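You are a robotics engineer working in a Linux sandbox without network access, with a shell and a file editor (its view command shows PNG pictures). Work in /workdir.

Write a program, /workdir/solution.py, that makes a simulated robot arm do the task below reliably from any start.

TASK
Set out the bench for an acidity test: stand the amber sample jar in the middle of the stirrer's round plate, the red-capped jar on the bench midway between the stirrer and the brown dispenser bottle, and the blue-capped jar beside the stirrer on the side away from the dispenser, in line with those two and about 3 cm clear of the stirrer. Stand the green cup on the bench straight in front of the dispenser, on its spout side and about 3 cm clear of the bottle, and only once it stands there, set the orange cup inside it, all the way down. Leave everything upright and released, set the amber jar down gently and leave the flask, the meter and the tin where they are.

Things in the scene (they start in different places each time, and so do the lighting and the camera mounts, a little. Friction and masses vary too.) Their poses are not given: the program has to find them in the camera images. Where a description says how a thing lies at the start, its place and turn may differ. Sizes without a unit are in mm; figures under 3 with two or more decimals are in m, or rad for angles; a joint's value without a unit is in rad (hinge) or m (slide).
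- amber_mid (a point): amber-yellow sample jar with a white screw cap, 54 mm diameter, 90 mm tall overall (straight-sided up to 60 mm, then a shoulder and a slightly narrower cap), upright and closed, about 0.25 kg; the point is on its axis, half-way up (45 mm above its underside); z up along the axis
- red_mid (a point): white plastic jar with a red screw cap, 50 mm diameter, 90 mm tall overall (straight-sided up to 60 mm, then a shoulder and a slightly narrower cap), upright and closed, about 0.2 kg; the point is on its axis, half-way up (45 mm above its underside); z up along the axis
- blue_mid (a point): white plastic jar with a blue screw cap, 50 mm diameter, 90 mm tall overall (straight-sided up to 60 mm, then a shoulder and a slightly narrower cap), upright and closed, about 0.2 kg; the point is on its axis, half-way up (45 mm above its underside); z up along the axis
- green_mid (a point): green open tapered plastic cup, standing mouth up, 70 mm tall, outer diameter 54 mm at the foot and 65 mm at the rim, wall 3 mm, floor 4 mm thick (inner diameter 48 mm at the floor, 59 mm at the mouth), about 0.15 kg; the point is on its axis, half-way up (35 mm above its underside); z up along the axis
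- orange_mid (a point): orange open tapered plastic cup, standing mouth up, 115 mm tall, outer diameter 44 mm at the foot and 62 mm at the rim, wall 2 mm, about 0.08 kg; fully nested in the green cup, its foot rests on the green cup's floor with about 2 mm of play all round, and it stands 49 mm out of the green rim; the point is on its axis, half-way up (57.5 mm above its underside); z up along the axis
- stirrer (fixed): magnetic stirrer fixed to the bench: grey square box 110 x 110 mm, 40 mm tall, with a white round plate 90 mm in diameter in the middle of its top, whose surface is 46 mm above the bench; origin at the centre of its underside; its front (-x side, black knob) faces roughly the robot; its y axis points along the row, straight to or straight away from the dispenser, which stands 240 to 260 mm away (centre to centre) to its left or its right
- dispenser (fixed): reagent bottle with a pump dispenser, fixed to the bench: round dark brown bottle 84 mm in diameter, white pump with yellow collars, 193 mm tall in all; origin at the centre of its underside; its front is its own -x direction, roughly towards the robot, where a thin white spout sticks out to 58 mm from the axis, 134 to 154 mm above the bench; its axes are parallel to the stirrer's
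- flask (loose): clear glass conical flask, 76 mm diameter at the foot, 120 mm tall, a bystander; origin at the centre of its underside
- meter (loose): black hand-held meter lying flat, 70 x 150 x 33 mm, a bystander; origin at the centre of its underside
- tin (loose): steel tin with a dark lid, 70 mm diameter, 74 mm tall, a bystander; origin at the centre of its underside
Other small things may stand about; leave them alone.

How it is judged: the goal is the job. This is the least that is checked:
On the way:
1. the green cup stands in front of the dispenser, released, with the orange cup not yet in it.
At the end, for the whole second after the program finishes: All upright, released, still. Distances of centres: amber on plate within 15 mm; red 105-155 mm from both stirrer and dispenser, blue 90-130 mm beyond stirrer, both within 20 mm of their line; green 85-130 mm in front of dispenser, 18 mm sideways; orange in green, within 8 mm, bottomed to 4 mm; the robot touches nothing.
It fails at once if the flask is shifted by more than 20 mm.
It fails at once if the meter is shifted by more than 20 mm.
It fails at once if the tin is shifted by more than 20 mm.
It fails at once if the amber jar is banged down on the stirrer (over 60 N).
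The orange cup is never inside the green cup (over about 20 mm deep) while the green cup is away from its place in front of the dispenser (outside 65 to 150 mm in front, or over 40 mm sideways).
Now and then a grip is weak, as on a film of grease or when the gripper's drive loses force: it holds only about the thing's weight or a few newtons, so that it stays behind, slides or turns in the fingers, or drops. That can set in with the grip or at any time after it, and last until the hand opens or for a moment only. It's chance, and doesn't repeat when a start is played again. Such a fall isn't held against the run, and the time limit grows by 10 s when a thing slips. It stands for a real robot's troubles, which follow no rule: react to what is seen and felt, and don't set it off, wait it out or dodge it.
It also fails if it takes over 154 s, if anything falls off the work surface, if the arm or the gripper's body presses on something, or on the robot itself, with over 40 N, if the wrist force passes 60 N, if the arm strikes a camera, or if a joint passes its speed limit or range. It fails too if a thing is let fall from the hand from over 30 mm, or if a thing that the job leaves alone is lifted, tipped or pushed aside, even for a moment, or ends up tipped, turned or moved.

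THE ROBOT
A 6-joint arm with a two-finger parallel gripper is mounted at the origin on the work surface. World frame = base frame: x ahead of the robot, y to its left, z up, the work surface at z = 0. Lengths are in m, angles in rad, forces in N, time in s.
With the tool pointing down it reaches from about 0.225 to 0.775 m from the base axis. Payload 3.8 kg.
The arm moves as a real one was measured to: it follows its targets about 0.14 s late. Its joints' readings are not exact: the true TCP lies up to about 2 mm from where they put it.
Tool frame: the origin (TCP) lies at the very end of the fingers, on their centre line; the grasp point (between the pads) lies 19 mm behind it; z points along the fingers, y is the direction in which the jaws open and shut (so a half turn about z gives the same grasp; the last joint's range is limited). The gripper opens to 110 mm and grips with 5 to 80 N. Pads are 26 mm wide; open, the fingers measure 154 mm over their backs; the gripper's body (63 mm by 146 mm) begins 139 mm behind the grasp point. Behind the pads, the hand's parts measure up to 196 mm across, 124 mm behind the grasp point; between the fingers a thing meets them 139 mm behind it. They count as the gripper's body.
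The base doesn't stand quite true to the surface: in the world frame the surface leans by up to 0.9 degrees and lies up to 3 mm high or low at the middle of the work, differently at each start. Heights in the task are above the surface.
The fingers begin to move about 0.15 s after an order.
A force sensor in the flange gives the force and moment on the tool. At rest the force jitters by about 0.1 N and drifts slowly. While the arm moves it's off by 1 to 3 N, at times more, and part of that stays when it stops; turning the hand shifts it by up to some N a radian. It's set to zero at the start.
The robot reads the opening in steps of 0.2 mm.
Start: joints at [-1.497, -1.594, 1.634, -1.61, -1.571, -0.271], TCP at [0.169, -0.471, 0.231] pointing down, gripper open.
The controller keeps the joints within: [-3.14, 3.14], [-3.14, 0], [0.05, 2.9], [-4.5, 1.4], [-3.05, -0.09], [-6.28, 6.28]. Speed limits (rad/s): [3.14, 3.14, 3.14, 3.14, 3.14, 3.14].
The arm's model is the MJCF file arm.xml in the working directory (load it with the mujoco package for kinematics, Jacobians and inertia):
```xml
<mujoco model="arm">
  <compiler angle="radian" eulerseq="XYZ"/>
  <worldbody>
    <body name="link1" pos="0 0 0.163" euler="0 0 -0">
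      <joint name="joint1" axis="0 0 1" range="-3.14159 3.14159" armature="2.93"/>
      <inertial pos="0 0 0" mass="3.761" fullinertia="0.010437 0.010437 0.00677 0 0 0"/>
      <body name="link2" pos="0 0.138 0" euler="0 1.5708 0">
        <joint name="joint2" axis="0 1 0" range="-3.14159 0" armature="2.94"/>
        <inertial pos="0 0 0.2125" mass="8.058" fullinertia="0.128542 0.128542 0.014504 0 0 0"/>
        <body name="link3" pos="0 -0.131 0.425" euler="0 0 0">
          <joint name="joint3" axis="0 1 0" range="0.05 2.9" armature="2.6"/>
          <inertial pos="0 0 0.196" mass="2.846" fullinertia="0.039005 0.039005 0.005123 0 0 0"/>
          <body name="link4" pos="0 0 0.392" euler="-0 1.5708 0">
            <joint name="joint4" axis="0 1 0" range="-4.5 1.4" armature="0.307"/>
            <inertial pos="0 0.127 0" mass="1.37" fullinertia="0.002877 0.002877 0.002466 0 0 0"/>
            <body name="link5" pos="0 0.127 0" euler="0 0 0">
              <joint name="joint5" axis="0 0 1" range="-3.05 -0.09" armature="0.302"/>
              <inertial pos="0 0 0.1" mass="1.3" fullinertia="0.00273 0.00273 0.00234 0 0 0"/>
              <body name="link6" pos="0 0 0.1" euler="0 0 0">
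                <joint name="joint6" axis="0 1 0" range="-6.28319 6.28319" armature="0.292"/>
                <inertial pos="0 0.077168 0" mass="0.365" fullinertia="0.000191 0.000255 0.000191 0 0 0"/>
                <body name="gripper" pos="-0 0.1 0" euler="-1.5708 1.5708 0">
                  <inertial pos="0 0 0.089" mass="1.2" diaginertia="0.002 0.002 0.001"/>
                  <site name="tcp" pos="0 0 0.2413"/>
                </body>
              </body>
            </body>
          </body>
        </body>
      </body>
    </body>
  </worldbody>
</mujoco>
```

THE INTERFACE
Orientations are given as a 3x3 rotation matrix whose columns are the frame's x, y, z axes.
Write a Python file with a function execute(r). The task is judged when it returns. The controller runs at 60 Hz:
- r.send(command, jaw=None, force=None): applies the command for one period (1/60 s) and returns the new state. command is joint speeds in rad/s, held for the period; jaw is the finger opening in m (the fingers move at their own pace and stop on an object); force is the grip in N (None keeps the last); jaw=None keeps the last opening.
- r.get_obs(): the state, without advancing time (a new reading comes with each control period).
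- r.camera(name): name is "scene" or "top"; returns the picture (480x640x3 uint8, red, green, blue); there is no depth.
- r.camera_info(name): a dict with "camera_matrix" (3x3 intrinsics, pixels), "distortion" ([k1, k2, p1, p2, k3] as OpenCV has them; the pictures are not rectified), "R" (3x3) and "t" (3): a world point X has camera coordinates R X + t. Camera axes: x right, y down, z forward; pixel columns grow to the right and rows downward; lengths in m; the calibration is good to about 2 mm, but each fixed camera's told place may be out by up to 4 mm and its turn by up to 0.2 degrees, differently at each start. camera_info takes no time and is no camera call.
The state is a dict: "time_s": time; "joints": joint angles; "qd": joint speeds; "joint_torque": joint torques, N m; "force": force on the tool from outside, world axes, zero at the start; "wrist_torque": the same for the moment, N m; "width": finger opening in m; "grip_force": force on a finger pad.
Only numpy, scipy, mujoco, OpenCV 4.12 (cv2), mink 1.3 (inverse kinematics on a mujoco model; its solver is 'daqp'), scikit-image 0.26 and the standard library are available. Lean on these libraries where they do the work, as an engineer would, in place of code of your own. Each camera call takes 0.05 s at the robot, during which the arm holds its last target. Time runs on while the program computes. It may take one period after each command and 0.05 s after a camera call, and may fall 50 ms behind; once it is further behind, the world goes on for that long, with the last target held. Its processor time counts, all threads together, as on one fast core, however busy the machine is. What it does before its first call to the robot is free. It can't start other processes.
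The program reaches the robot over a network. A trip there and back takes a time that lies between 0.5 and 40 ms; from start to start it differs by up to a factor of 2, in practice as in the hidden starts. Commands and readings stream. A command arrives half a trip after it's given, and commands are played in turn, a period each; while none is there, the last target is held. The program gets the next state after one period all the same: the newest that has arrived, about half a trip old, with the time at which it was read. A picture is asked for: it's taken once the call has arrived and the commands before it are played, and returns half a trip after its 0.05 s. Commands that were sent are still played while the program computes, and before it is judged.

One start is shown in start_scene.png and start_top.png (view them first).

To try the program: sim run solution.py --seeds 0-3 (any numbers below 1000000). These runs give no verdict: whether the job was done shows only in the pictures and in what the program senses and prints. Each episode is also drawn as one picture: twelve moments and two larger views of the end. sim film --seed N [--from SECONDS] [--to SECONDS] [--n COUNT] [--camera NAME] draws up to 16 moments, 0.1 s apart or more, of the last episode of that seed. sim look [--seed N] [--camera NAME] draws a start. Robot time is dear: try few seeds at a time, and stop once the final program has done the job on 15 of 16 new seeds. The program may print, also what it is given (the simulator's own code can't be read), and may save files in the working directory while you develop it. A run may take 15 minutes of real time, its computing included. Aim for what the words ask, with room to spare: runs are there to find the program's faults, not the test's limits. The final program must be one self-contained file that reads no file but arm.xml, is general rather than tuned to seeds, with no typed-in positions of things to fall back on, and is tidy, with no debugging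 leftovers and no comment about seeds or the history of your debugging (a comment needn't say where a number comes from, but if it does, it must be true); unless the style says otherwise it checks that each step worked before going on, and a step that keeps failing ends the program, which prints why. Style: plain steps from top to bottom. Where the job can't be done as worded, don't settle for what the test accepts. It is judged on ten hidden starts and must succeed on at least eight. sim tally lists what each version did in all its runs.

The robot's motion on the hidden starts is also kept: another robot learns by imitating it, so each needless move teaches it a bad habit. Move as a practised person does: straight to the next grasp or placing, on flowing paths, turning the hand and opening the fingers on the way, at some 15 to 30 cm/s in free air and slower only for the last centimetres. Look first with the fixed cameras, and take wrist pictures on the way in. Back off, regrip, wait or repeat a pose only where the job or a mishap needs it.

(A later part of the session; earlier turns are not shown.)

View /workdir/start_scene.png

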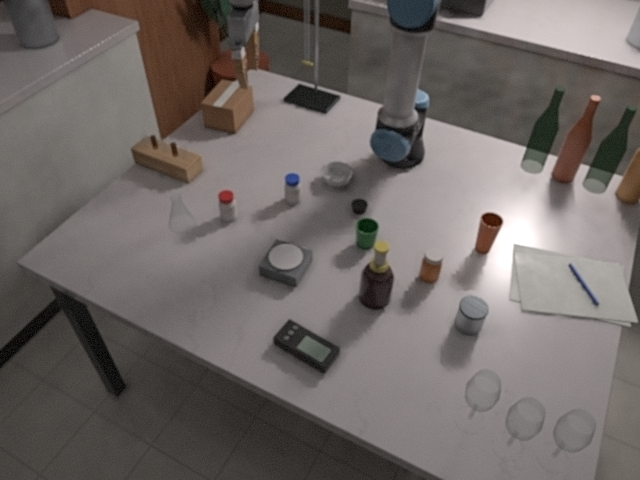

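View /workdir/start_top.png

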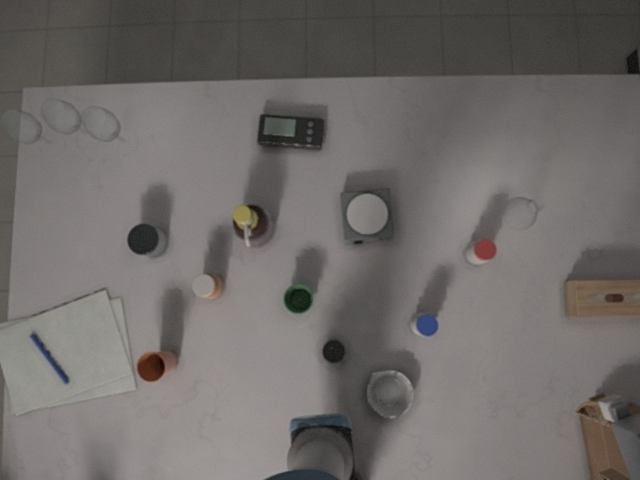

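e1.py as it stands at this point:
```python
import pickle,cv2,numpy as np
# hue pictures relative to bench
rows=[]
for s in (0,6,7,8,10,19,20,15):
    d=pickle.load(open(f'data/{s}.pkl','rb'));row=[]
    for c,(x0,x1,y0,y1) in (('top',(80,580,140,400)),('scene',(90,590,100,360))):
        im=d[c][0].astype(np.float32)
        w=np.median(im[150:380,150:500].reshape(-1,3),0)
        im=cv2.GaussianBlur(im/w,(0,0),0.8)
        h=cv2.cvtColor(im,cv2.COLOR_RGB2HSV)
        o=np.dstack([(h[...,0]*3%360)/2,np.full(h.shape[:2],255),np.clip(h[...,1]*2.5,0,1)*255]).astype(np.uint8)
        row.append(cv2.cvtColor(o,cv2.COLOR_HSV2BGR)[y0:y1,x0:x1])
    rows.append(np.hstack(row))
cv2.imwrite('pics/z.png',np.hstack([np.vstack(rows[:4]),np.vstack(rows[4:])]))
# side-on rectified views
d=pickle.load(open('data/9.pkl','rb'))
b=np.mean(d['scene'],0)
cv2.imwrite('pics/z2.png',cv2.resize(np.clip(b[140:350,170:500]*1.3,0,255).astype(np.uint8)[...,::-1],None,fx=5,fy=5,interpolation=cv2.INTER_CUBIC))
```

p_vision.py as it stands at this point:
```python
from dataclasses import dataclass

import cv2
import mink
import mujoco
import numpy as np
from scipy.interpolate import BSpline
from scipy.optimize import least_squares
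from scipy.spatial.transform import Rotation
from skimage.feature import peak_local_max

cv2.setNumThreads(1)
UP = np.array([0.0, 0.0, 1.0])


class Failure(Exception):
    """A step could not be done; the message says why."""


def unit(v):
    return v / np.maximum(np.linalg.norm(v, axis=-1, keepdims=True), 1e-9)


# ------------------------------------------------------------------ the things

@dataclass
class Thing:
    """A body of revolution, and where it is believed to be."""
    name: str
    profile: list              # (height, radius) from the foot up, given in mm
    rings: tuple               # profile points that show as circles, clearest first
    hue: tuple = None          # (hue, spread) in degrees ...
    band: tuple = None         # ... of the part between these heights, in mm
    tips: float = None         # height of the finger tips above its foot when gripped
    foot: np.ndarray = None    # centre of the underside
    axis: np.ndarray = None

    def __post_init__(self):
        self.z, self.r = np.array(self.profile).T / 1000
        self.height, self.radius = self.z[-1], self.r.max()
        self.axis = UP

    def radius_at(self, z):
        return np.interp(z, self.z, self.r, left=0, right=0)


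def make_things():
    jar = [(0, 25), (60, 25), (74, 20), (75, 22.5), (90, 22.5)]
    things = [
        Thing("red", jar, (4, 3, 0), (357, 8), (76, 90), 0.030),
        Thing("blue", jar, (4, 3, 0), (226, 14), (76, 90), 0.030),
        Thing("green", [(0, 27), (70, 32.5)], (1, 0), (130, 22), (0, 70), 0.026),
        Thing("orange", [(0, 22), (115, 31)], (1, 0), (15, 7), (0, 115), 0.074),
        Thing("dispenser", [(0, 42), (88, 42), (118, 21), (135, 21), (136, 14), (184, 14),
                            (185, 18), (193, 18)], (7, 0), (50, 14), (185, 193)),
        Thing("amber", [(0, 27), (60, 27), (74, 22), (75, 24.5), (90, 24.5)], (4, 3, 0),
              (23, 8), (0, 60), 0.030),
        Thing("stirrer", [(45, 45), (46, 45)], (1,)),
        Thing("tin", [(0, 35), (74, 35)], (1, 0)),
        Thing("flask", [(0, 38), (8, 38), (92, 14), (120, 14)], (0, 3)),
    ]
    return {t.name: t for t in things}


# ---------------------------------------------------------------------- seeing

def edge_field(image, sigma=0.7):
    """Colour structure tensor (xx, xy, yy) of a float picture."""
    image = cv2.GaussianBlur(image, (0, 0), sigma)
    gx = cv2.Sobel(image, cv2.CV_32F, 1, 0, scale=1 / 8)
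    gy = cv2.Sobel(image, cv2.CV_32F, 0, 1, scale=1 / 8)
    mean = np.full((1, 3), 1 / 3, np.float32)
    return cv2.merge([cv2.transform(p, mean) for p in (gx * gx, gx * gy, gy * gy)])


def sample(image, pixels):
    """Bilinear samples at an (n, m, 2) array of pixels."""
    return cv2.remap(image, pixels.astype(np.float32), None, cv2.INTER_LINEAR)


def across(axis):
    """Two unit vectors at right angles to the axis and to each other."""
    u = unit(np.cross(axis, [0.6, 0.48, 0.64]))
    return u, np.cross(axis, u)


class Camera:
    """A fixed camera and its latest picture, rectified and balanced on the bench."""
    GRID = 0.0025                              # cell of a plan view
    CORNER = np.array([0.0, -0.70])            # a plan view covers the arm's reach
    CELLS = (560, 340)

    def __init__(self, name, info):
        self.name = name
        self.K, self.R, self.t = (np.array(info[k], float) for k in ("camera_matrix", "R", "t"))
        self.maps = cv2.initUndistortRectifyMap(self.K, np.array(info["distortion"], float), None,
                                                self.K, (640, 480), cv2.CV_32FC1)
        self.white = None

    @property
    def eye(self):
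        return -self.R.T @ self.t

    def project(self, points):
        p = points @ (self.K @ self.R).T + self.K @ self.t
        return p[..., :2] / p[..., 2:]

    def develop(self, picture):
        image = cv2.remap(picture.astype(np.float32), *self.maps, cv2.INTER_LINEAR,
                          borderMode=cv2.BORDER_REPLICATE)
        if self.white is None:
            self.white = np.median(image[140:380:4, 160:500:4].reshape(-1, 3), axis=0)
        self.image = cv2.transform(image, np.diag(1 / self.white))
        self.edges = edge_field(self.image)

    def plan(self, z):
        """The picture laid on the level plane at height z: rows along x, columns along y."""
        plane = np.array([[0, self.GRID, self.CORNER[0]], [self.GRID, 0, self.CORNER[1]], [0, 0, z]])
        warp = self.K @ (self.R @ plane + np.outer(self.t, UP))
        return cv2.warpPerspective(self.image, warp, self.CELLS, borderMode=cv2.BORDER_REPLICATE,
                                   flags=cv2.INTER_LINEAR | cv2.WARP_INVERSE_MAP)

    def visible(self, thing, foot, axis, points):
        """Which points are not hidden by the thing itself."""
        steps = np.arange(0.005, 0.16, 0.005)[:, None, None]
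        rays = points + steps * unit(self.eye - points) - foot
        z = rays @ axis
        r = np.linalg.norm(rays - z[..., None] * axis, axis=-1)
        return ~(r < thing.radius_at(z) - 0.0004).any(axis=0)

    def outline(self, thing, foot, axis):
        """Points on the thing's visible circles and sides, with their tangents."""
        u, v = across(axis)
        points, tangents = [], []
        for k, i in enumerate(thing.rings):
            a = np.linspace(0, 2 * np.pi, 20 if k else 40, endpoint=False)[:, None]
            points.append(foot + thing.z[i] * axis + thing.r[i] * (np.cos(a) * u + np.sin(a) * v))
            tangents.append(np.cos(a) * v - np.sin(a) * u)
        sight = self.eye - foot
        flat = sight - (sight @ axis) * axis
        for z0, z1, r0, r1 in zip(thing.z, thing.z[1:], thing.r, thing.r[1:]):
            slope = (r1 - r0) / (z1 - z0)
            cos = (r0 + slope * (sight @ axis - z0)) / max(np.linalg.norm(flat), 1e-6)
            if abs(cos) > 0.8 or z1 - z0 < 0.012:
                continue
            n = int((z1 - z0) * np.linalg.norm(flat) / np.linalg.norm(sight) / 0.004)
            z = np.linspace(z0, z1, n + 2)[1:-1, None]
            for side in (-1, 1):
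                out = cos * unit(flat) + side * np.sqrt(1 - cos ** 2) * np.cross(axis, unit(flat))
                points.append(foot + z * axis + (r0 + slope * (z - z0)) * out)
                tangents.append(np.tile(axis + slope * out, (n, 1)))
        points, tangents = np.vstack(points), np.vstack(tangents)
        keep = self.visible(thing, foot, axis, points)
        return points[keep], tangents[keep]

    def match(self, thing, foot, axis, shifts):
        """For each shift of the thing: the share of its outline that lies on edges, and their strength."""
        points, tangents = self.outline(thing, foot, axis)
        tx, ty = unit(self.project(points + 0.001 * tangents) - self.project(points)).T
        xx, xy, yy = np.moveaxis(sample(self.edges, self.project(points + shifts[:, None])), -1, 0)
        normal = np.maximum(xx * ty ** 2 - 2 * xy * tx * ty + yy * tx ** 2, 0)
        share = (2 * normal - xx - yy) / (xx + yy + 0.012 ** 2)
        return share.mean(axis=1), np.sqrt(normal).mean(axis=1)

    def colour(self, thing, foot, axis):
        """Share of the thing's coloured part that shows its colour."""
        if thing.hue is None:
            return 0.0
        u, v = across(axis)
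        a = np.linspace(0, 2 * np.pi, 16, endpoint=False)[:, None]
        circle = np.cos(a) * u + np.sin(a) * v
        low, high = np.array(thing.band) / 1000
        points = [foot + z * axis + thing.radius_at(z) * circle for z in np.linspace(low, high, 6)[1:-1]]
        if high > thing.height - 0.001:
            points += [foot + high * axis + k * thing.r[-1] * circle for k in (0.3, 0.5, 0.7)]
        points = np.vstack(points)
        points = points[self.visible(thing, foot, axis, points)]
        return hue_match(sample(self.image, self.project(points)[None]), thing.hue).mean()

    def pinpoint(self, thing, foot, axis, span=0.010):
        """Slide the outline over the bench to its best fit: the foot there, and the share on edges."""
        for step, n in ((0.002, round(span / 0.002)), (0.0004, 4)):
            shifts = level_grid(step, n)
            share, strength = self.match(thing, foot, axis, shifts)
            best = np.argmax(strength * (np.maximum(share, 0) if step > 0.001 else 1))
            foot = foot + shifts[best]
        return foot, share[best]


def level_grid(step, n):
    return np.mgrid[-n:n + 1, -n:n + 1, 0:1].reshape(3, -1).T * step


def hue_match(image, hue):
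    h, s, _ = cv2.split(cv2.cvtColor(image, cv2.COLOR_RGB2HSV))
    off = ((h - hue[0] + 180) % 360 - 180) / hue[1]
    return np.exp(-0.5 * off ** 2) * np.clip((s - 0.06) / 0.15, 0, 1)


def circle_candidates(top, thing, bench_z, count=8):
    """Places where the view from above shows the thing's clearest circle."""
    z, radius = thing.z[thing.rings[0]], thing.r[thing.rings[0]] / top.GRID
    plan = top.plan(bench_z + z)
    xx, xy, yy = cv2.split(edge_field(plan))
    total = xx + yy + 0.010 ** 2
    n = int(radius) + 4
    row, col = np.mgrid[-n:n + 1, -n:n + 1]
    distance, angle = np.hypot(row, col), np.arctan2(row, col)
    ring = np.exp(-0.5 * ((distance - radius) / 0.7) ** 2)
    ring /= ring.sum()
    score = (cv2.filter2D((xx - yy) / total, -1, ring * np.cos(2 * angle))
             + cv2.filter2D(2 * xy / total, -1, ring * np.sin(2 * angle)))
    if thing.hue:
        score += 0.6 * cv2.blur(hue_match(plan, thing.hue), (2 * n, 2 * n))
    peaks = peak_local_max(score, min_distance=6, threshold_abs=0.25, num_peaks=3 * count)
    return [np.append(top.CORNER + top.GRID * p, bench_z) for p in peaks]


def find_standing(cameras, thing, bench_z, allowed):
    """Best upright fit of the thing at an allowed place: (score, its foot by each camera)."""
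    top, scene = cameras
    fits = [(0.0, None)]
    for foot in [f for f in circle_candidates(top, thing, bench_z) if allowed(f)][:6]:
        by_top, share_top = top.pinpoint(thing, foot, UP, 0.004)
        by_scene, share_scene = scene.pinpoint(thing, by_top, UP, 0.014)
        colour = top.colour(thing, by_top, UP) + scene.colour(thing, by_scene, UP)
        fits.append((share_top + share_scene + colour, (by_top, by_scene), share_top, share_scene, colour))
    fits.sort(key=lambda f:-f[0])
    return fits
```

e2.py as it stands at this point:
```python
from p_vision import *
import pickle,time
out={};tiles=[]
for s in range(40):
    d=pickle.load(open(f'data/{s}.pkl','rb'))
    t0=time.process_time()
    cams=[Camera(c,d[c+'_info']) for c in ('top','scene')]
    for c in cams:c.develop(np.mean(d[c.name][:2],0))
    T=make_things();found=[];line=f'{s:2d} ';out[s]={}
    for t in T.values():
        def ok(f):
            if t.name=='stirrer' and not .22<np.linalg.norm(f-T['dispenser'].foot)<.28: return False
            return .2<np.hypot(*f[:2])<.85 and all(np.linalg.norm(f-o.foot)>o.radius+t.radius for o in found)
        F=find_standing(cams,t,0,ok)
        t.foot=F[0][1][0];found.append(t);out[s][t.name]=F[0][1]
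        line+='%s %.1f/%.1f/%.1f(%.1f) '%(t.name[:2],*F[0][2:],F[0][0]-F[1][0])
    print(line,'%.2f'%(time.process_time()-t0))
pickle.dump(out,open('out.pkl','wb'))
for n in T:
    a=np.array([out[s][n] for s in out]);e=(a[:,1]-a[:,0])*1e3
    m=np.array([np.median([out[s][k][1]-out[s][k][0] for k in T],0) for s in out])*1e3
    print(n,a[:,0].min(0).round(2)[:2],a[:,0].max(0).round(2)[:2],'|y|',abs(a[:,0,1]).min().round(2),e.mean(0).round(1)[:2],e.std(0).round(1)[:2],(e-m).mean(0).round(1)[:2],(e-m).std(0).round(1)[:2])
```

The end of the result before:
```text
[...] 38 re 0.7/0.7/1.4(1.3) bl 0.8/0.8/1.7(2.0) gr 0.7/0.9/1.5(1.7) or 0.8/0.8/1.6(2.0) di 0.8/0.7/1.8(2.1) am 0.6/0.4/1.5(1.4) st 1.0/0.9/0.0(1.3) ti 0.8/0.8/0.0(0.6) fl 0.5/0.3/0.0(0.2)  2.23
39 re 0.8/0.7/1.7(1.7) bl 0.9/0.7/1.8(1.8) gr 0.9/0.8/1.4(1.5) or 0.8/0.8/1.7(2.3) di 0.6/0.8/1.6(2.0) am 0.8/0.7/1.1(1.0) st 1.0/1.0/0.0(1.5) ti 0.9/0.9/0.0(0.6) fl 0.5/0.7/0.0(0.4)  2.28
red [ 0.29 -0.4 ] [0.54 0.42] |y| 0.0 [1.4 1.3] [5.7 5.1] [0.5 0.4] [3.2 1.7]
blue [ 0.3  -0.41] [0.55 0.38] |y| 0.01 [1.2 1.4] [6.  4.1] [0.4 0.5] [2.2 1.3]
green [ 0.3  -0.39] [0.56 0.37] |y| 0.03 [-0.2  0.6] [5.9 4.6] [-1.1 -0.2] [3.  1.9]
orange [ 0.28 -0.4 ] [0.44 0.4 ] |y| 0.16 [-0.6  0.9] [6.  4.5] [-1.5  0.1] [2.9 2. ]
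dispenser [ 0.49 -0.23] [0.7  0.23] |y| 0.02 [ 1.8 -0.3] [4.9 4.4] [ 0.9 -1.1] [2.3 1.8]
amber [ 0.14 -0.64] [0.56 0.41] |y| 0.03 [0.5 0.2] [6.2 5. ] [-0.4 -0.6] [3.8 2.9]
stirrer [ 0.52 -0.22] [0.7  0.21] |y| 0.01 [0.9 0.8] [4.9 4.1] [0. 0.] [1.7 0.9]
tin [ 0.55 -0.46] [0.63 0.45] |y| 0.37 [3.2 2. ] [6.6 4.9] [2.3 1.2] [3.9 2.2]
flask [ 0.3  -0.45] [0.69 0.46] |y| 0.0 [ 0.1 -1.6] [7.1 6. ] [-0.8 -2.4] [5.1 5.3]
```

```bash
cd /workdir; cat > e3.py <<'E'
from p_vision import *
import pickle,sys
out=pickle.load(open('out.pkl','rb'));T=make_things()
def tile(s,n):
    d=pickle.load(open(f'data/{s}.pkl','rb'));r=[]
    for k,c in enumerate(('top','scene')):
        C=Camera(c,d[c+'_info']);C.develop(np.mean(d[c][:2],0));t=T[n];f=out[s][n][k]
        u=C.project(f+UP*t.height/2).round().astype(int)-40
        im=cv2.warpAffine(np.clip(C.image*170,0,255).astype(np.uint8),np.array([[3,0,-3*u[0]+1],[0,3,-3*u[1]+1.]]),(240,240),flags=cv2.INTER_CUBIC)
        for p in C.project(C.outline(t,f,UP)[0]): cv2.circle(im,tuple(((p-u)*3+1).round().astype(int)),0,(0,255,255))
        r.append(im)
    im=np.hstack(r)[...,::-1].copy();cv2.putText(im,f'{s} {n}',(2,14),0,.5,(0,0,255));return im
L=[(int(a.split(':')[0]),a.split(':')[1]) for a in sys.argv[1:]]
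ts=[tile(*l) for l in L]
while len(ts)%4:ts.append(ts[0]*0)
cv2.imwrite('pics/z.png',np.vstack([np.hstack(ts[i:i+4]) for i in range(0,len(ts),4)]))
E
python e3.py {12,13,15,17,18,22,23,36,1,9}:flask {4,16,37,23,9,17}:amber 9:dispenser 9:red 9:blue 9:green 9:orange 9:tin 0:tin 1:dispenser
```

View /workdir/pics/z.png

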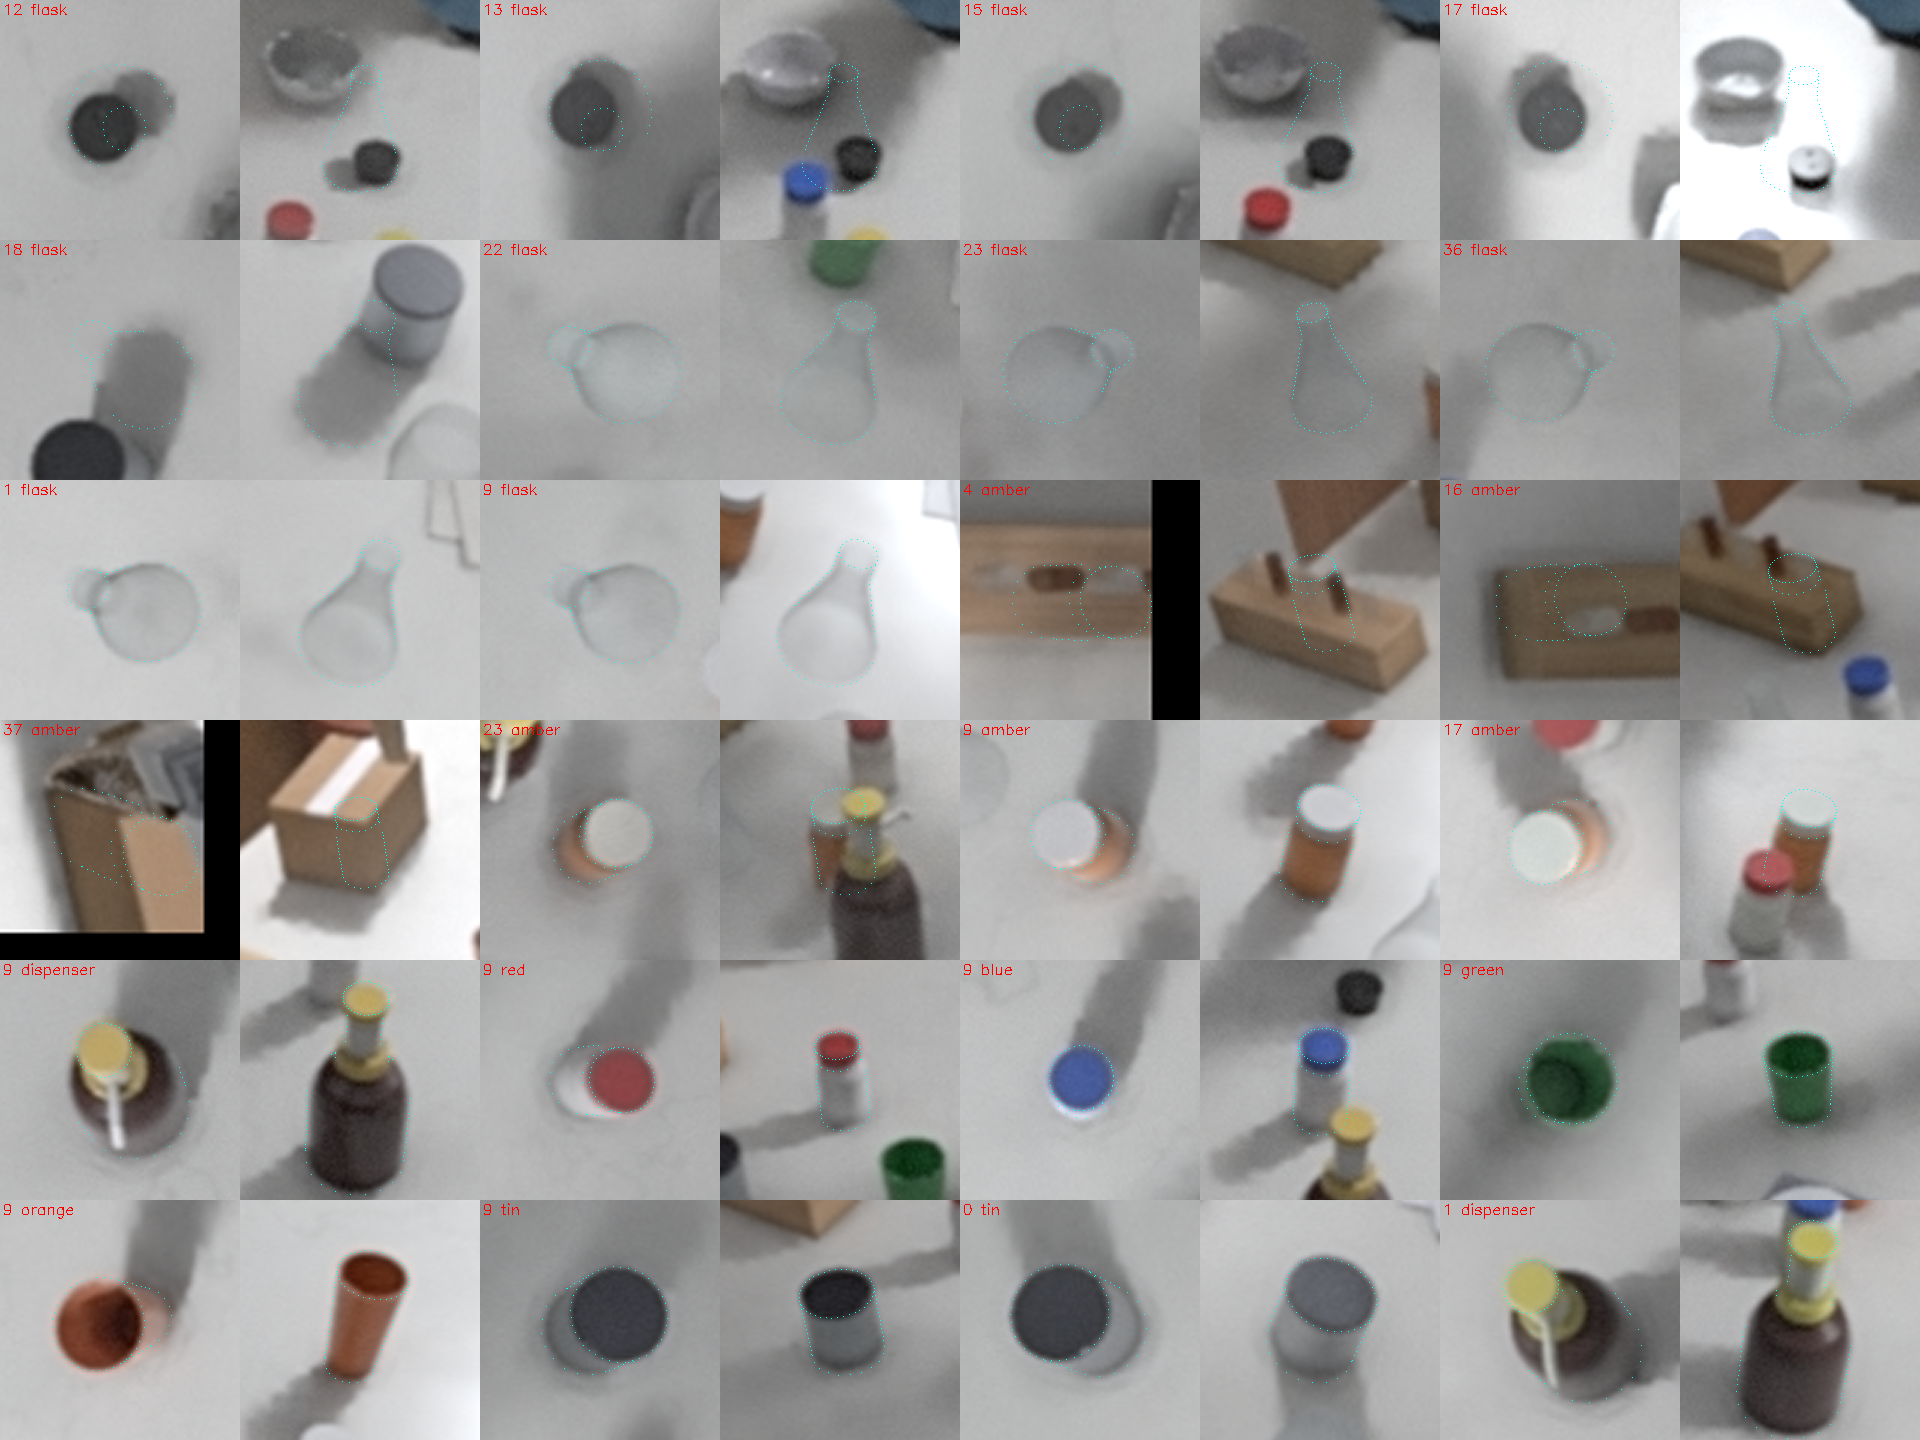

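```bash
cd /workdir; cat > e4.py <<'E'
from p_vision import *
import pickle
out=pickle.load(open('out.pkl','rb'));T=make_things()
S=[0,1,2,3,5,6,7,9,11,14,20,24,26,29,30,32,35,39]
C={}
for s in S:
    d=pickle.load(open(f'data/{s}.pkl','rb'));C[s]=[Camera(c,d[c+'_info']) for c in ('top','scene')]
    for c in C[s]:c.develop(np.mean(d[c.name],0))
def val(n,prof,rings):
    t=Thing(n,prof,rings);v=0
    for s in S:
        for k in (0,1):
            v+=np.log(C[s][k].match(t,out[s][n][k],UP,level_grid(.0006,4))[1].max())
    return v/len(S)/2
def opt(n,f,p,rings):
    p=list(p);b=val(n,f(*p),rings)
    for st in (2,1,1,.5,.5):
        for i in range(len(p)):
            for d in (st,-st):
                while 1:
                    q=list(p);q[i]+=d;v=val(n,f(*q),rings)
                    if v>b:b,p=v,q
                    else:break
    print(n,p,b,flush=True)
for n,R in (('red',25),('blue',25),('amber',27)):
    opt(n,lambda z,r:[(0,R),(60,R),(z-1,r-2),(z,r),(90,r)],(75,R-2.5),(4,3,0))
opt('dispenser',lambda a,b,c,r,z,rt,rp:[(0,42),(a,42),(b,r),(c,r),(c+1,rp),(z-1,rp),(z,rt),(193,rt)],(88,118,135,21,185,18,14),(7,6,0))
opt('flask',lambda a,z,r:[(0,38),(a,38),(z,r),(120,r)],(8,92,14),(0,3))
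opt('green',lambda r:[(0,27),(70,r)],(32.5,),(1,0))
opt('orange',lambda r:[(0,22),(115,r)],(31,),(1,0))
opt('tin',lambda r,r0:[(0,r0),(74,r)],(35,35),(1,0))
opt('stirrer',lambda r:[(45,r),(46,r)],(45,),(1,))
E
python e4.py
```

```text
red [77.5, 21.5] -2.3025147789706244
blue [76.5, 21.5] -2.2770434798197687
amber [85, 23.5] -2.5521829417524415
dispenser [77, 132, 144, 23.0, 188, 18.5, 13.5] -2.4563654350745834
flask [11.5, 92.0, 14.5] -3.328617294468542
green [29.5] -1.997691490471838
orange [28.5] -1.907943558315555
tin [34, 33.5] -2.173603257921937
stirrer [44.5] -1.9861130987374827
```

```bash
cd /workdir; python - <<'E'
s=open('p_vision.py').read()
def rep(a,b):
    global s
    assert a in s,a
    s=s.replace(a,b)
rep('''    foot: np.ndarray = None    # centre of the underside
''','''    wall: float = 0.0          # thickness of a cup's wall
    glass: bool = False
    foot: np.ndarray = None    # centre of the underside
''')
i=s.index('    jar = [(0, 25)');j=s.index('    return {t.name')
s=s[:i]+'''    jar = [(0, 25), (60, 25), (76, 19.5), (77, 21.5), (90, 21.5)]
    amber = [(0, 27), (60, 27), (76, 21.5), (77, 23.5), (90, 23.5)]
    bottle = [(0, 42), (80, 42), (105, 36), (125, 23), (144, 23), (145, 13.5), (187, 13.5),
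              (188, 18.5), (193, 18.5)]
    things = [
        Thing("red", jar, (4, 3, 0), (357, 8), (77, 90), tips=0.030),
        Thing("blue", jar, (4, 3, 0), (226, 14), (77, 90), tips=0.030),
        Thing("green", [(0, 27), (70, 32.5)], (1, 0), (130, 22), (0, 70), tips=0.026, wall=0.003),
        Thing("orange", [(0, 22), (115, 31)], (1, 0), (15, 7), (0, 115), tips=0.074, wall=0.002),
        Thing("dispenser", bottle, (8, 7, 0), (50, 14), (188, 193)),
        Thing("amber", amber, (4, 3, 0), (23, 8), (0, 60), tips=0.030),
        Thing("stirrer", [(45, 45), (46, 45)], (1,)),
        Thing("tin", [(0, 35), (74, 35)], (1, 0)),
        Thing("flask", [(0, 38), (11, 38), (92, 14.5), (120, 14.5)], (0, 3), glass=True),
    ]
'''+s[j:]
rep('''        self.axis = UP
''','''        self.axis = UP
        self.faint = 0.004 if self.glass else 0.012    # edge contrast that counts half
''')
rep('''        points, tangents = [], []
        for k, i in enumerate(thing.rings):
            a = np.linspace(0, 2 * np.pi, 20 if k else 40, endpoint=False)[:, None]
            points.append(foot + thing.z[i] * axis + thing.r[i] * (np.cos(a) * u + np.sin(a) * v))
            tangents.append(np.cos(a) * v - np.sin(a) * u)
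        sight = self.eye - foot
''','''        sight = self.eye - foot
        points, tangents = [], []
        for k, i in enumerate(thing.rings):
            a = np.linspace(0, 2 * np.pi, 20 if k else 40, endpoint=False)[:, None]
            out, radius = np.cos(a) * u + np.sin(a) * v, thing.r[i]
            if thing.wall and thing.z[i] and sight @ axis > 0:
                # On the near side of a cup's mouth it is the inner edge that shows.
                radius -= thing.wall * np.clip(WA + WB * out @ unit(sight), 0, 1)[:, None]
            points.append(foot + (thing.z[i] + 0.0002 * bool(i)) * axis + radius * out)
            tangents.append(np.cos(a) * v - np.sin(a) * u)
''')
rep("UP = np","WA,WB=0.3,3\nUP = np")
rep("(xx + yy + 0.012 ** 2)","(xx + yy + thing.faint ** 2)")
rep("xx + yy + 0.010 ** 2","xx + yy + thing.faint ** 2")
i=s.index('    def colour(');j=s.index('    def pinpoint')
s=s[:i]+'''    def colour(self, thing, foot, axis):
        """How well the colours inside the outline suit the thing, from 0 to 1."""
        u, v = across(axis)
        a = np.linspace(0, 2 * np.pi, 16, endpoint=False)[:, None]
        circle = np.cos(a) * u + np.sin(a) * v

        def seen(points):
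            return sample(self.image, self.project(points)[None])

        if thing.glass:
            inside, outside = (seen(foot + k * thing.radius * circle).mean(axis=-1) for k in (0.7, 1.3))
            return np.mean(np.abs(inside / np.median(outside) - 0.95) < 0.12)
        if thing.hue is None:
            return 1.0
        low, high = np.array(thing.band) / 1000
        side = [foot + z * axis + thing.radius_at(z) * circle for z in np.linspace(low, high, 6)[1:-1]]
        lid = [foot + thing.height * axis + k * thing.r[-1] * circle for k in (0.3, 0.5, 0.7)]
        white_lid = high < thing.height - 0.001
        points = np.vstack(side if white_lid else side + lid)
        points = points[self.visible(thing, foot, axis, points)]
        share = hue_match(seen(points), thing.hue).mean()
        if white_lid and (self.eye - foot) @ axis > 0:
            share *= 1 - hue_match(seen(np.vstack(lid)), thing.hue).mean()
        return share

'''+s[j:]
i=s.index('def circle_candidates')
s=s[:i]+'''def circle_candidates(top, thing, bench_z):
    """Places where the view from above shows the thing's clearest circle, likeliest first."""
    z, radius = thing.z[thing.rings[0]], thing.r[thing.rings[0]] / top.GRID
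    plan = top.plan(bench_z + z)
    xx, xy, yy = cv2.split(edge_field(plan, 0.5))
    total = xx + yy + thing.faint ** 2
    n = int(radius) + 3
    row, col = np.mgrid[-n:n + 1, -n:n + 1]
    distance, angle = np.hypot(row, col), np.arctan2(row, col)
    ring = np.exp(-0.5 * ((distance - radius) / 0.6) ** 2)
    ring /= ring.sum()
    score = (cv2.filter2D((xx - yy) / total, -1, ring * np.cos(2 * angle))
             + cv2.filter2D(2 * xy / total, -1, ring * np.sin(2 * angle)))
    if thing.hue:
        score += 0.4 * np.minimum(cv2.blur(hue_match(plan, thing.hue), (2 * n, 2 * n)), 0.6)
    peaks = np.argwhere((score > 0.25) & (score == cv2.dilate(score, np.ones((11, 11)))))
    peaks = peaks[np.argsort(-score[tuple(peaks.T)])]
    return [np.append(top.CORNER + top.GRID * p, bench_z) for p in peaks]


def find_standing(cameras, thing, bench_z, allowed):
    """Best upright fit of the thing at an allowed place: (score, its foot by each camera)."""
    top, scene = cameras
    fits = [(0.0, None)]
    for foot in [f for f in circle_candidates(top, thing, bench_z) if allowed(f)][:8]:
        if max(c.colour(thing, foot, UP) for c in cameras) < 0.15:
            continue
        by_top, share_top = top.pinpoint(thing, foot, UP, 0.004)
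        by_scene, share_scene = scene.pinpoint(thing, by_top, UP, 0.018)
        colour = top.colour(thing, by_top, UP) + scene.colour(thing, by_scene, UP)
        fits.append(((share_top + share_scene)/2 * np.sqrt(colour/2), (by_top, by_scene), share_top, share_scene, colour))
    fits.sort(key=lambda f:-f[0])
    return fits+fits
'''
rep("GRID = 0.0025 ","GRID = 0.003  ");rep("CELLS = (560, 340)","CELLS = (440, 270)");rep("[0.0, -0.70]","[0.05, -0.66]")
rep("np.arange(0.005, 0.16, 0.005)","np.geomspace(0.004, 0.16, 16)")
rep("from skimage.feature import peak_local_max\n","")
open('p_vision.py','w').write(s)
s=open('e2.py').read()
s=s.replace("'%s %.1f/%.1f/%.1f(%.1f) '%(t.name[:2],*F[0][2:],F[0][0]-F[1][0])","'%s %.2f(%.2f) '%(t.name[:2],F[0][0],F[1][0] if F[1][1] else 0)")
open('e2.py','w').write(s)
E
OMP_NUM_THREADS=1 python e2.py
```

```text
 0 re 0.82(0.00) bl 0.80(0.00) gr 0.72(0.00) or 0.82(0.23) di 0.68(0.08) am 0.61(0.04) st 0.91(0.00) ti 0.89(0.60) fl 0.66(0.14)  1.79
 1 re 0.73(0.21) bl 0.68(0.00) gr 0.82(0.00) or 0.74(0.00) di 0.65(0.12) am 0.59(0.34) st 0.98(0.23) ti 0.94(0.41) fl 0.76(0.24)  1.69
 2 re 0.74(0.20) bl 0.75(0.00) gr 0.71(0.00) or 0.73(0.00) di 0.68(0.12) am 0.70(0.12) st 0.95(0.79) ti 0.91(0.51) fl 0.72(0.26)  1.82
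 3 re 0.71(0.23) bl 0.77(0.00) gr 0.77(0.24) or 0.80(0.23) di 0.65(0.21) am 0.56(0.13) st 0.93(0.28) ti 0.81(0.50) fl 0.77(0.13)  1.83
 4 re 0.71(0.32) bl 0.68(0.00) gr 0.71(0.00) or 0.62(0.00) di 0.60(0.11) am 0.54(0.14) st 0.96(0.38) ti 0.79(0.54) fl 0.66(0.28)  1.65
 5 re 0.75(0.25) bl 0.68(0.00) gr 0.79(0.00) or 0.77(0.00) di 0.61(0.33) am 0.70(0.15) st 0.98(0.55) ti 0.94(0.42) fl 0.74(0.21)  1.70
 6 re 0.71(0.00) bl 0.80(0.00) gr 0.64(0.00) or 0.84(0.21) di 0.66(0.13) am 0.53(0.16) st 0.97(0.20) ti 0.90(0.58) fl 0.75(0.29)  1.51
 7 re 0.81(0.14) bl 0.73(0.00) gr 0.82(0.23) or 0.77(0.08) di 0.69(0.13) am 0.47(0.16) st 0.93(0.00) ti 0.92(0.59) fl 0.43(0.25)  1.03
 8 re 0.66(0.00) bl 0.75(0.22) gr 0.75(0.25) or 0.76(0.35) di 0.67(0.11) am 0.55(0.12) st 0.93(0.47) ti 0.83(0.51) fl 0.56(0.28)  1.11
 9 re 0.71(0.23) bl 0.75(0.00) gr 0.79(0.00) or 0.81(0.00) di 0.61(0.05) am 0.63(0.06) st 0.99(0.45) ti 0.93(0.44) fl 0.71(0.18)  1.07
10 re 0.76(0.37) bl 0.67(0.00) gr 0.54(0.00) or 0.67(0.00) di 0.66(0.10) am 0.50(0.11) st 0.97(0.28) ti 0.90(0.61) fl 0.74(0.31)  1.06
11 re 0.73(0.24) bl 0.81(0.00) gr 0.75(0.17) or 0.78(0.34) di 0.59(0.13) am 0.51(0.00) st 0.98(0.24) ti 0.89(0.45) fl 0.74(0.21)  1.22
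12 re 0.70(0.22) bl 0.70(0.00) gr 0.74(0.14) or 0.78(0.19) di 0.64(0.11) am 0.77(0.15) st 0.96(0.57) ti 0.88(0.49) fl 0.34(0.23)  1.30
13 re 0.70(0.26) bl 0.80(0.00) gr 0.76(0.00) or 0.78(0.00) di 0.65(0.10) am 0.51(0.15) st 0.98(0.48) ti 0.86(0.44) fl 0.44(0.30)  1.35
14 re 0.71(0.23) bl 0.74(0.00) gr 0.70(0.00) or 0.80(0.11) di 0.66(0.14) am 0.56(0.13) st 0.99(0.23) ti 0.92(0.44) fl 0.64(0.24)  1.43
15 re 0.76(0.30) bl 0.72(0.00) gr 0.82(0.00) or 0.75(0.00) di 0.73(0.12) am 0.59(0.15) st 0.97(0.53) ti 0.87(0.34) fl 0.44(0.24)  1.29
16 re 0.76(0.26) bl 0.73(0.00) gr 0.75(0.00) or 0.84(0.00) di 0.62(0.13) am 0.49(0.10) st 0.98(0.29) ti 0.89(0.38) fl 0.49(0.31)  1.39
17 re 0.71(0.28) bl 0.76(0.00) gr 0.69(0.23) or 0.67(0.00) di 0.67(0.16) am 0.41(0.21) st 0.97(0.51) ti 0.93(0.55) fl 0.54(0.25)  1.15
18 re 0.68(0.00) bl 0.72(0.00) gr 0.48(0.00) or 0.80(0.00) di 0.59(0.15) am 0.60(0.14) st 0.97(0.55) ti 0.89(0.40) fl 0.41(0.27)  1.25
19 re 0.73(0.25) bl 0.80(0.00) gr 0.73(0.05) or 0.79(0.51) di 0.63(0.13) am 0.54(0.13) st 0.94(0.00) ti 0.84(0.56) fl 0.58(0.27)  1.24
20 re 0.72(0.24) bl 0.69(0.00) gr 0.63(0.00) or 0.75(0.00) di 0.69(0.12) am 0.45(0.08) st 0.96(0.59) ti 0.91(0.47) fl 0.60(0.23)  1.41
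21 re 0.80(0.23) bl 0.72(0.00) gr 0.64(0.00) or 0.82(0.16) di 0.73(0.11) am 0.60(0.16) st 0.97(0.28) ti 0.89(0.53) fl 0.60(0.29)  1.06
22 re 0.80(0.00) bl 0.66(0.00) gr 0.82(0.00) or 0.77(0.21) di 0.72(0.13) am 0.50(0.11) st 0.95(0.24) ti 0.81(0.58) fl 0.59(0.27)  1.11
23 re 0.68(0.31) bl 0.75(0.00) gr 0.83(0.00) or 0.73(0.20) di 0.63(0.13) am 0.39(0.03) st 0.98(0.20) ti 0.90(0.57) fl 0.62(0.21)  1.15
24 re 0.73(0.19) bl 0.71(0.00) gr 0.76(0.18) or 0.78(0.00) di 0.58(0.11) am 0.59(0.13) st 0.94(0.25) ti 0.90(0.56) fl 0.63(0.22)  1.26
25 re 0.75(0.24) bl 0.73(0.00) gr 0.73(0.00) or 0.75(0.00) di 0.62(0.09) am 0.67(0.13) st 0.98(0.54) ti 0.89(0.42) fl 0.41(0.19)  1.05
26 re 0.78(0.17) bl 0.73(0.00) gr 0.74(0.00) or 0.82(0.50) di 0.69(0.20) am 0.50(0.19) st 0.98(0.28) ti 0.93(0.49) fl 0.73(0.20)  1.31
27 re 0.79(0.26) bl 0.74(0.00) gr 0.78(0.19) or 0.79(0.00) di 0.62(0.14) am 0.52(0.14) st 0.92(0.55) ti 0.89(0.55) fl 0.64(0.27)  1.36
28 re 0.72(0.00) bl 0.80(0.00) gr 0.71(0.15) or 0.79(0.00) di 0.57(0.15) am 0.56(0.14) st 0.98(0.51) ti 0.91(0.54) fl 0.57(0.30)  1.15
29 re 0.77(0.25) bl 0.82(0.00) gr 0.53(0.00) or 0.75(0.16) di 0.69(0.20) am 0.56(0.15) st 0.97(0.00) ti 0.90(0.56) fl 0.70(0.30)  1.08
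30 re 0.72(0.19) bl 0.72(0.00) gr 0.74(0.00) or 0.67(0.09) di 0.64(0.13) am 0.63(0.14) st 0.98(0.00) ti 0.90(0.36) fl 0.76(0.23)  1.22
31 re 0.70(0.37) bl 0.67(0.00) gr 0.63(0.00) or 0.59(0.00) di 0.63(0.12) am 0.41(0.15) st 0.98(0.48) ti 0.89(0.51) fl 0.65(0.32)  1.38
32 re 0.74(0.22) bl 0.73(0.00) gr 0.84(0.00) or 0.78(0.22) di 0.73(0.26) am 0.51(0.10) st 0.98(0.24) ti 0.92(0.63) fl 0.74(0.29)  1.30
33 re 0.80(0.22) bl 0.76(0.00) gr 0.74(0.15) or 0.81(0.00) di 0.69(0.14) am 0.49(0.15) st 0.98(0.62) ti 0.90(0.57) fl 0.52(0.19)  1.16
34 re 0.76(0.30) bl 0.65(0.00) gr 0.65(0.00) or 0.69(0.00) di 0.47(0.14) am 0.42(0.15) st 0.97(0.44) ti 0.89(0.63) fl 0.58(0.26)  1.55
35 re 0.66(0.27) bl 0.73(0.00) gr 0.75(0.00) or 0.67(0.00) di 0.65(0.14) am 0.50(0.14) st 0.98(0.43) ti 0.87(0.61) fl 0.63(0.27)  1.10
36 re 0.64(0.21) bl 0.75(0.00) gr 0.83(0.00) or 0.78(0.47) di 0.72(0.19) am 0.63(0.11) st 0.97(0.00) ti 0.89(0.50) fl 0.50(0.22)  1.14
37 re 0.73(0.00) bl 0.54(0.00) gr 0.56(0.00) or 0.77(0.00) di 0.70(0.14) am 0.35(0.10) st 0.92(0.47) ti 0.92(0.48) fl 0.66(0.24)  1.09
38 re 0.61(0.25) bl 0.78(0.00) gr 0.74(0.17) or 0.75(0.16) di 0.73(0.14) am 0.42(0.00) st 0.95(0.34) ti 0.80(0.47) fl 0.45(0.27)  1.18
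39 re 0.73(0.29) bl 0.75(0.00) gr 0.73(0.00) or 0.77(0.00) di 0.64(0.14) am 0.57(0.18) st 0.98(0.23) ti 0.91(0.60) fl 0.71(0.31)  1.23
red [ 0.29 -0.4 ] [0.54 0.42] |y| 0.0 [2.1 1.2] [5.6 4.9] [0.5 0.1] [2.9 1.4]
blue [ 0.3  -0.41] [0.55 0.38] |y| 0.01 [2.  1.4] [6.1 4.3] [0.4 0.3] [2.2 1.1]
green [ 0.3  -0.39] [0.56 0.37] |y| 0.03 [1.2 1. ] [5.7 4.6] [-0.5 -0.1] [2.9 1.8]
orange [ 0.28 -0.4 ] [0.44 0.4 ] |y| 0.16 [0.3 1. ] [6.2 4.5] [-1.3 -0.1] [2.9 1.7]
dispenser [ 0.49 -0.23] [0.69 0.23] |y| 0.02 [3.2 0.3] [5.3 4.8] [ 1.6 -0.8] [2.8 1.9]
amber [ 0.28 -0.4 ] [0.56 0.41] |y| 0.02 [0.9 1.5] [6.3 5.1] [-0.7  0.4] [3.3 2.6]
stirrer [ 0.52 -0.22] [0.7  0.21] |y| 0.01 [1.1 0.9] [4.9 4.1] [-0.5 -0.2] [1.5 0.8]
tin [ 0.55 -0.46] [0.63 0.45] |y| 0.37 [3.4 2.1] [6.7 4.8] [1.8 1. ] [4.1 1.9]
flask [ 0.54 -0.46] [0.63 0.48] |y| 0.38 [1.5 0.5] [6.5 4.7] [-0.1 -0.6] [3.7 2. ]
/workdir/p_vision.py:184: RuntimeWarning: divide by zero encountered in divide
  return np.mean(np.abs(inside / np.median(outside) - 0.95) < 0.12)
/workdir/p_vision.py:184: RuntimeWarning: invalid value encountered in divide
  return np.mean(np.abs(inside / np.median(outside) - 0.95) < 0.12)
```

```bash
cd /workdir; python - <<'E'
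s=open('p_vision.py').read()
def rep(a,b):
    global s
    assert a in s,a
    s=s.replace(a,b)
rep("np.abs(inside / np.median(outside) - 0.95) < 0.12","np.abs(inside - 0.95 * np.median(outside)) < 0.12 * np.median(outside)")
rep('''    axis: np.ndarray = None
''','''    axis: np.ndarray = None
    stand: "Stand" = None      # its entry in the survey
''')
i=s.index('def find_standing')
s=s[:i]+'''def fit_score(cameras, thing, feet, axis, shares):
    colour = np.mean([c.colour(thing, f, axis) for c, f in zip(cameras, feet)])
    return np.mean(shares) * np.sqrt(colour)


def find_standing(cameras, thing, bench_z, allowed):
    """Best upright fit of the thing at an allowed place: its score and each camera's (foot, share)."""
    top, scene = cameras
    best = 0.0, None
    for foot in [f for f in circle_candidates(top, thing, bench_z) if allowed(f)][:8]:
        if max(c.colour(thing, foot, UP) for c in cameras) < 0.15:
            continue
        by_top = top.pinpoint(thing, foot, UP, 0.004)
        fits = by_top, scene.pinpoint(thing, by_top[0], UP, 0.018)
        feet, shares = zip(*fits)
        score = fit_score(cameras, thing, feet, UP, shares)
        if score > best[0]:
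            best = score, fits
        if score > (0.5 if thing.hue else 0.75):
            break
    return best


@dataclass
class Stand:
    """A place where a thing has stood."""
    xy: np.ndarray
    lift: float                # of the foot above the bench
    mark: float                # height above the foot of the point that the pixels show
    pixels: dict               # by camera index


class Survey:
    """Reconciles the two cameras, the bench's plane and the arm by least squares.

    Things seen by both cameras tie the cameras together; things the arm has set down tie them to the arm.
    """
    PRIOR = np.array(2 * ([0.0023] * 3 + [0.0018] * 3) + [0.0018, 0.007, 0.007])
    MIDDLE = np.array([0.5, 0.0])

    def __init__(self, cameras):
        self.cameras = cameras
        self.told = [(c.R, c.eye) for c in cameras]
        self.errors = np.zeros(15)     # shift and turn of each camera; height and slopes of the bench
        self.stands = []
        self.carries = []              # (from stand, grasp pose, to stand, release pose)

    def bench(self, xy):
        return self.errors[12] + (np.asarray(xy)[..., :2] - self.MIDDLE) @ self.errors[13:]

    def foot(self, xy, lift=0.0):
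        return np.append(xy[:2], self.bench(xy) + lift)

    def enter(self, thing, xy, lift=0.0):
        mark = thing.height * (0.25 if thing.glass else 0.8)
        thing.stand, thing.axis = Stand(np.array(xy[:2]), lift, mark, {}), UP
        thing.foot = self.foot(xy, lift)
        self.stands.append(thing.stand)

    def sight(self, thing, index, foot):
        thing.stand.pixels[index] = self.cameras[index].project(foot + thing.stand.mark * UP)

    def adopt(self, x):
        self.errors = x[:15]
        for camera, (R, eye), e in zip(self.cameras, self.told, x[:12].reshape(2, 6)):
            camera.R = cv2.Rodrigues(e[3:])[0] @ R
            camera.t = -camera.R @ (eye + e[:3])
        return x[15:].reshape(-1, 2)

    def solve(self):
        guess = np.array([s.xy for s in self.stands])
        lift, mark = np.array([(s.lift, s.mark) for s in self.stands]).T
        seen = [[i for i, s in enumerate(self.stands) if k in s.pixels] for k in (0, 1)]
        pixels = [np.array([self.stands[i].pixels[k] for i in seen[k]]) for k in (0, 1)]
        index = {id(s): i for i, s in enumerate(self.stands)}

        def residuals(x):
            xy = self.adopt(x)
            feet = np.column_stack([xy, self.bench(xy) + lift])
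            marks = feet + np.outer(mark + lift, [*-self.errors[13:], 0]) + np.outer(mark, UP)
            out = [x[:15] / self.PRIOR / 2, (xy - guess).ravel() / 0.1]
            out += [(c.project(marks[i]) - p).ravel() / 0.8 for c, i, p in zip(self.cameras, seen, pixels)]
            for start, grasp, end, release in self.carries:
                before, after = grasp.local(feet[index[id(start)]]), release.local(feet[index[id(end)]])
                out.append((after - before * [1, 0, 1]) / 0.0025)      # the jaws centre it along y
            return np.concatenate(out)

        fit = least_squares(residuals, np.append(self.errors, guess), loss="huber", x_scale=0.002, max_nfev=4)
        for stand, xy in zip(self.stands, self.adopt(fit.x)):
            stand.xy = xy
        return fit.fun[15+guess.size:]
'''
open('p_vision.py','w').write(s)
E
cat > e5.py <<'E'
import p_vision as V
from p_vision import *
import pickle,time
out=pickle.load(open('out.pkl','rb'))
CC={}
for s in range(40):
    d=pickle.load(open(f'data/{s}.pkl','rb'))
    CC[s]=[Camera(c,d[c+'_info']) for c in ('top','scene')]
    for c in CC[s]:c.develop(np.mean(d[c.name][:2],0));c.R0,c.t0=c.R,c.t
for V.WA,V.WB in ((0,0),(1,0),(.3,3),(0,3),(.5,3),(0,1.5),(.5,10)):
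  res=[];E=[];sh=[];tt=0
  for s in range(40):
    cams=CC[s]
    for c in cams:c.R,c.t=c.R0,c.t0
    T=make_things();S=Survey(cams)
    for t in T.values():
        S.enter(t,out[s][t.name][0])
        for k in (0,1):S.sight(t,k,cams[k].pinpoint(t,out[s][t.name][k],UP,.004)[0])
    t0=time.process_time();r=S.solve()*.8;tt+=time.process_time()-t0
    res.append(r.reshape(2,9,2).transpose(1,0,2).reshape(9,4));E.append(S.errors)
    sh.append(np.linalg.norm(T['stirrer'].stand.xy-T['dispenser'].stand.xy))
  res=np.array(res);print(V.WA,V.WB,res.std().round(3),np.sqrt((res[:,2:4]**2).mean((0,2))).round(3),tt/40,min(sh),max(sh))
  if V.WA==.3:
    for i,n in enumerate(T):print(n,res[:,i].mean(0).round(2),res[:,i].std(0).round(2),abs(res[:,i]).max().round(1))
    print((np.mean(E,0)*1e3).round(1),(np.std(E,0)*1e3).round(1))
E
OMP_NUM_THREADS=1 python e5.py
```

```text
0 0 1.207 [1.182 1.053] 0.01416879467500145 0.23840838911414167 0.2611620952588641
1 0 1.196 [1.161 1.047] 0.012590416749999278 0.23840838911414167 0.2611620952588641
0.3 3 1.191 [1.08  1.015] 0.01248109687500012 0.23840838911414167 0.2611620952588641
red [-0.02 -0.01 -0.14 -0.39] [0.09 0.08 1.3  1.6 ] 4.1
blue [ 0.02 -0.   -0.08 -0.41] [0.1  0.09 1.49 1.6 ] 4.5
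green [ 0.03  0.03 -0.22 -0.36] [0.1  0.12 1.49 1.49] 3.7
orange [-0.01  0.03 -0.29 -0.21] [0.09 0.09 1.39 1.43] 3.1
dispenser [ 0.01 -0.    0.32 -0.7 ] [0.11 0.2  1.75 1.78] 4.1
amber [-0.01 -0.   -0.44 -0.26] [0.08 0.1  2.2  1.59] 10.7
stirrer [-0.   -0.01 -0.19 -0.22] [0.08 0.13 1.48 1.63] 4.5
tin [-0.01 -0.01 -0.06 -0.89] [0.09 0.12 1.56 2.09] 5.8
flask [ 0.01 -0.01 -0.2  -0.44] [0.13 0.15 1.57 1.95] 5.9
[-0.   0.   0.2 -0.   0.  -0.1 -0.3 -0.1 -0.1 -0.  -0.1  0.2 -0.1 -0.3
 -0.2] [0.1 0.  0.6 0.1 0.1 0.6 1.1 0.5 0.5 0.5 0.5 1.2 0.4 1.  1.7]
0 3 1.197 [1.116 1.023] 0.012317982725001642 0.23840838911414167 0.2611620952588641
0.5 3 1.191 [1.087 1.012] 0.014613373949998731 0.23840838911414167 0.2611620952588641
0 1.5 1.199 [1.137 1.025] 0.013480250124999316 0.23840838911414167 0.2611620952588641
0.5 10 1.18 [1.106 1.013] 0.012200744950000342 0.23840838911414167 0.2611620952588641
```

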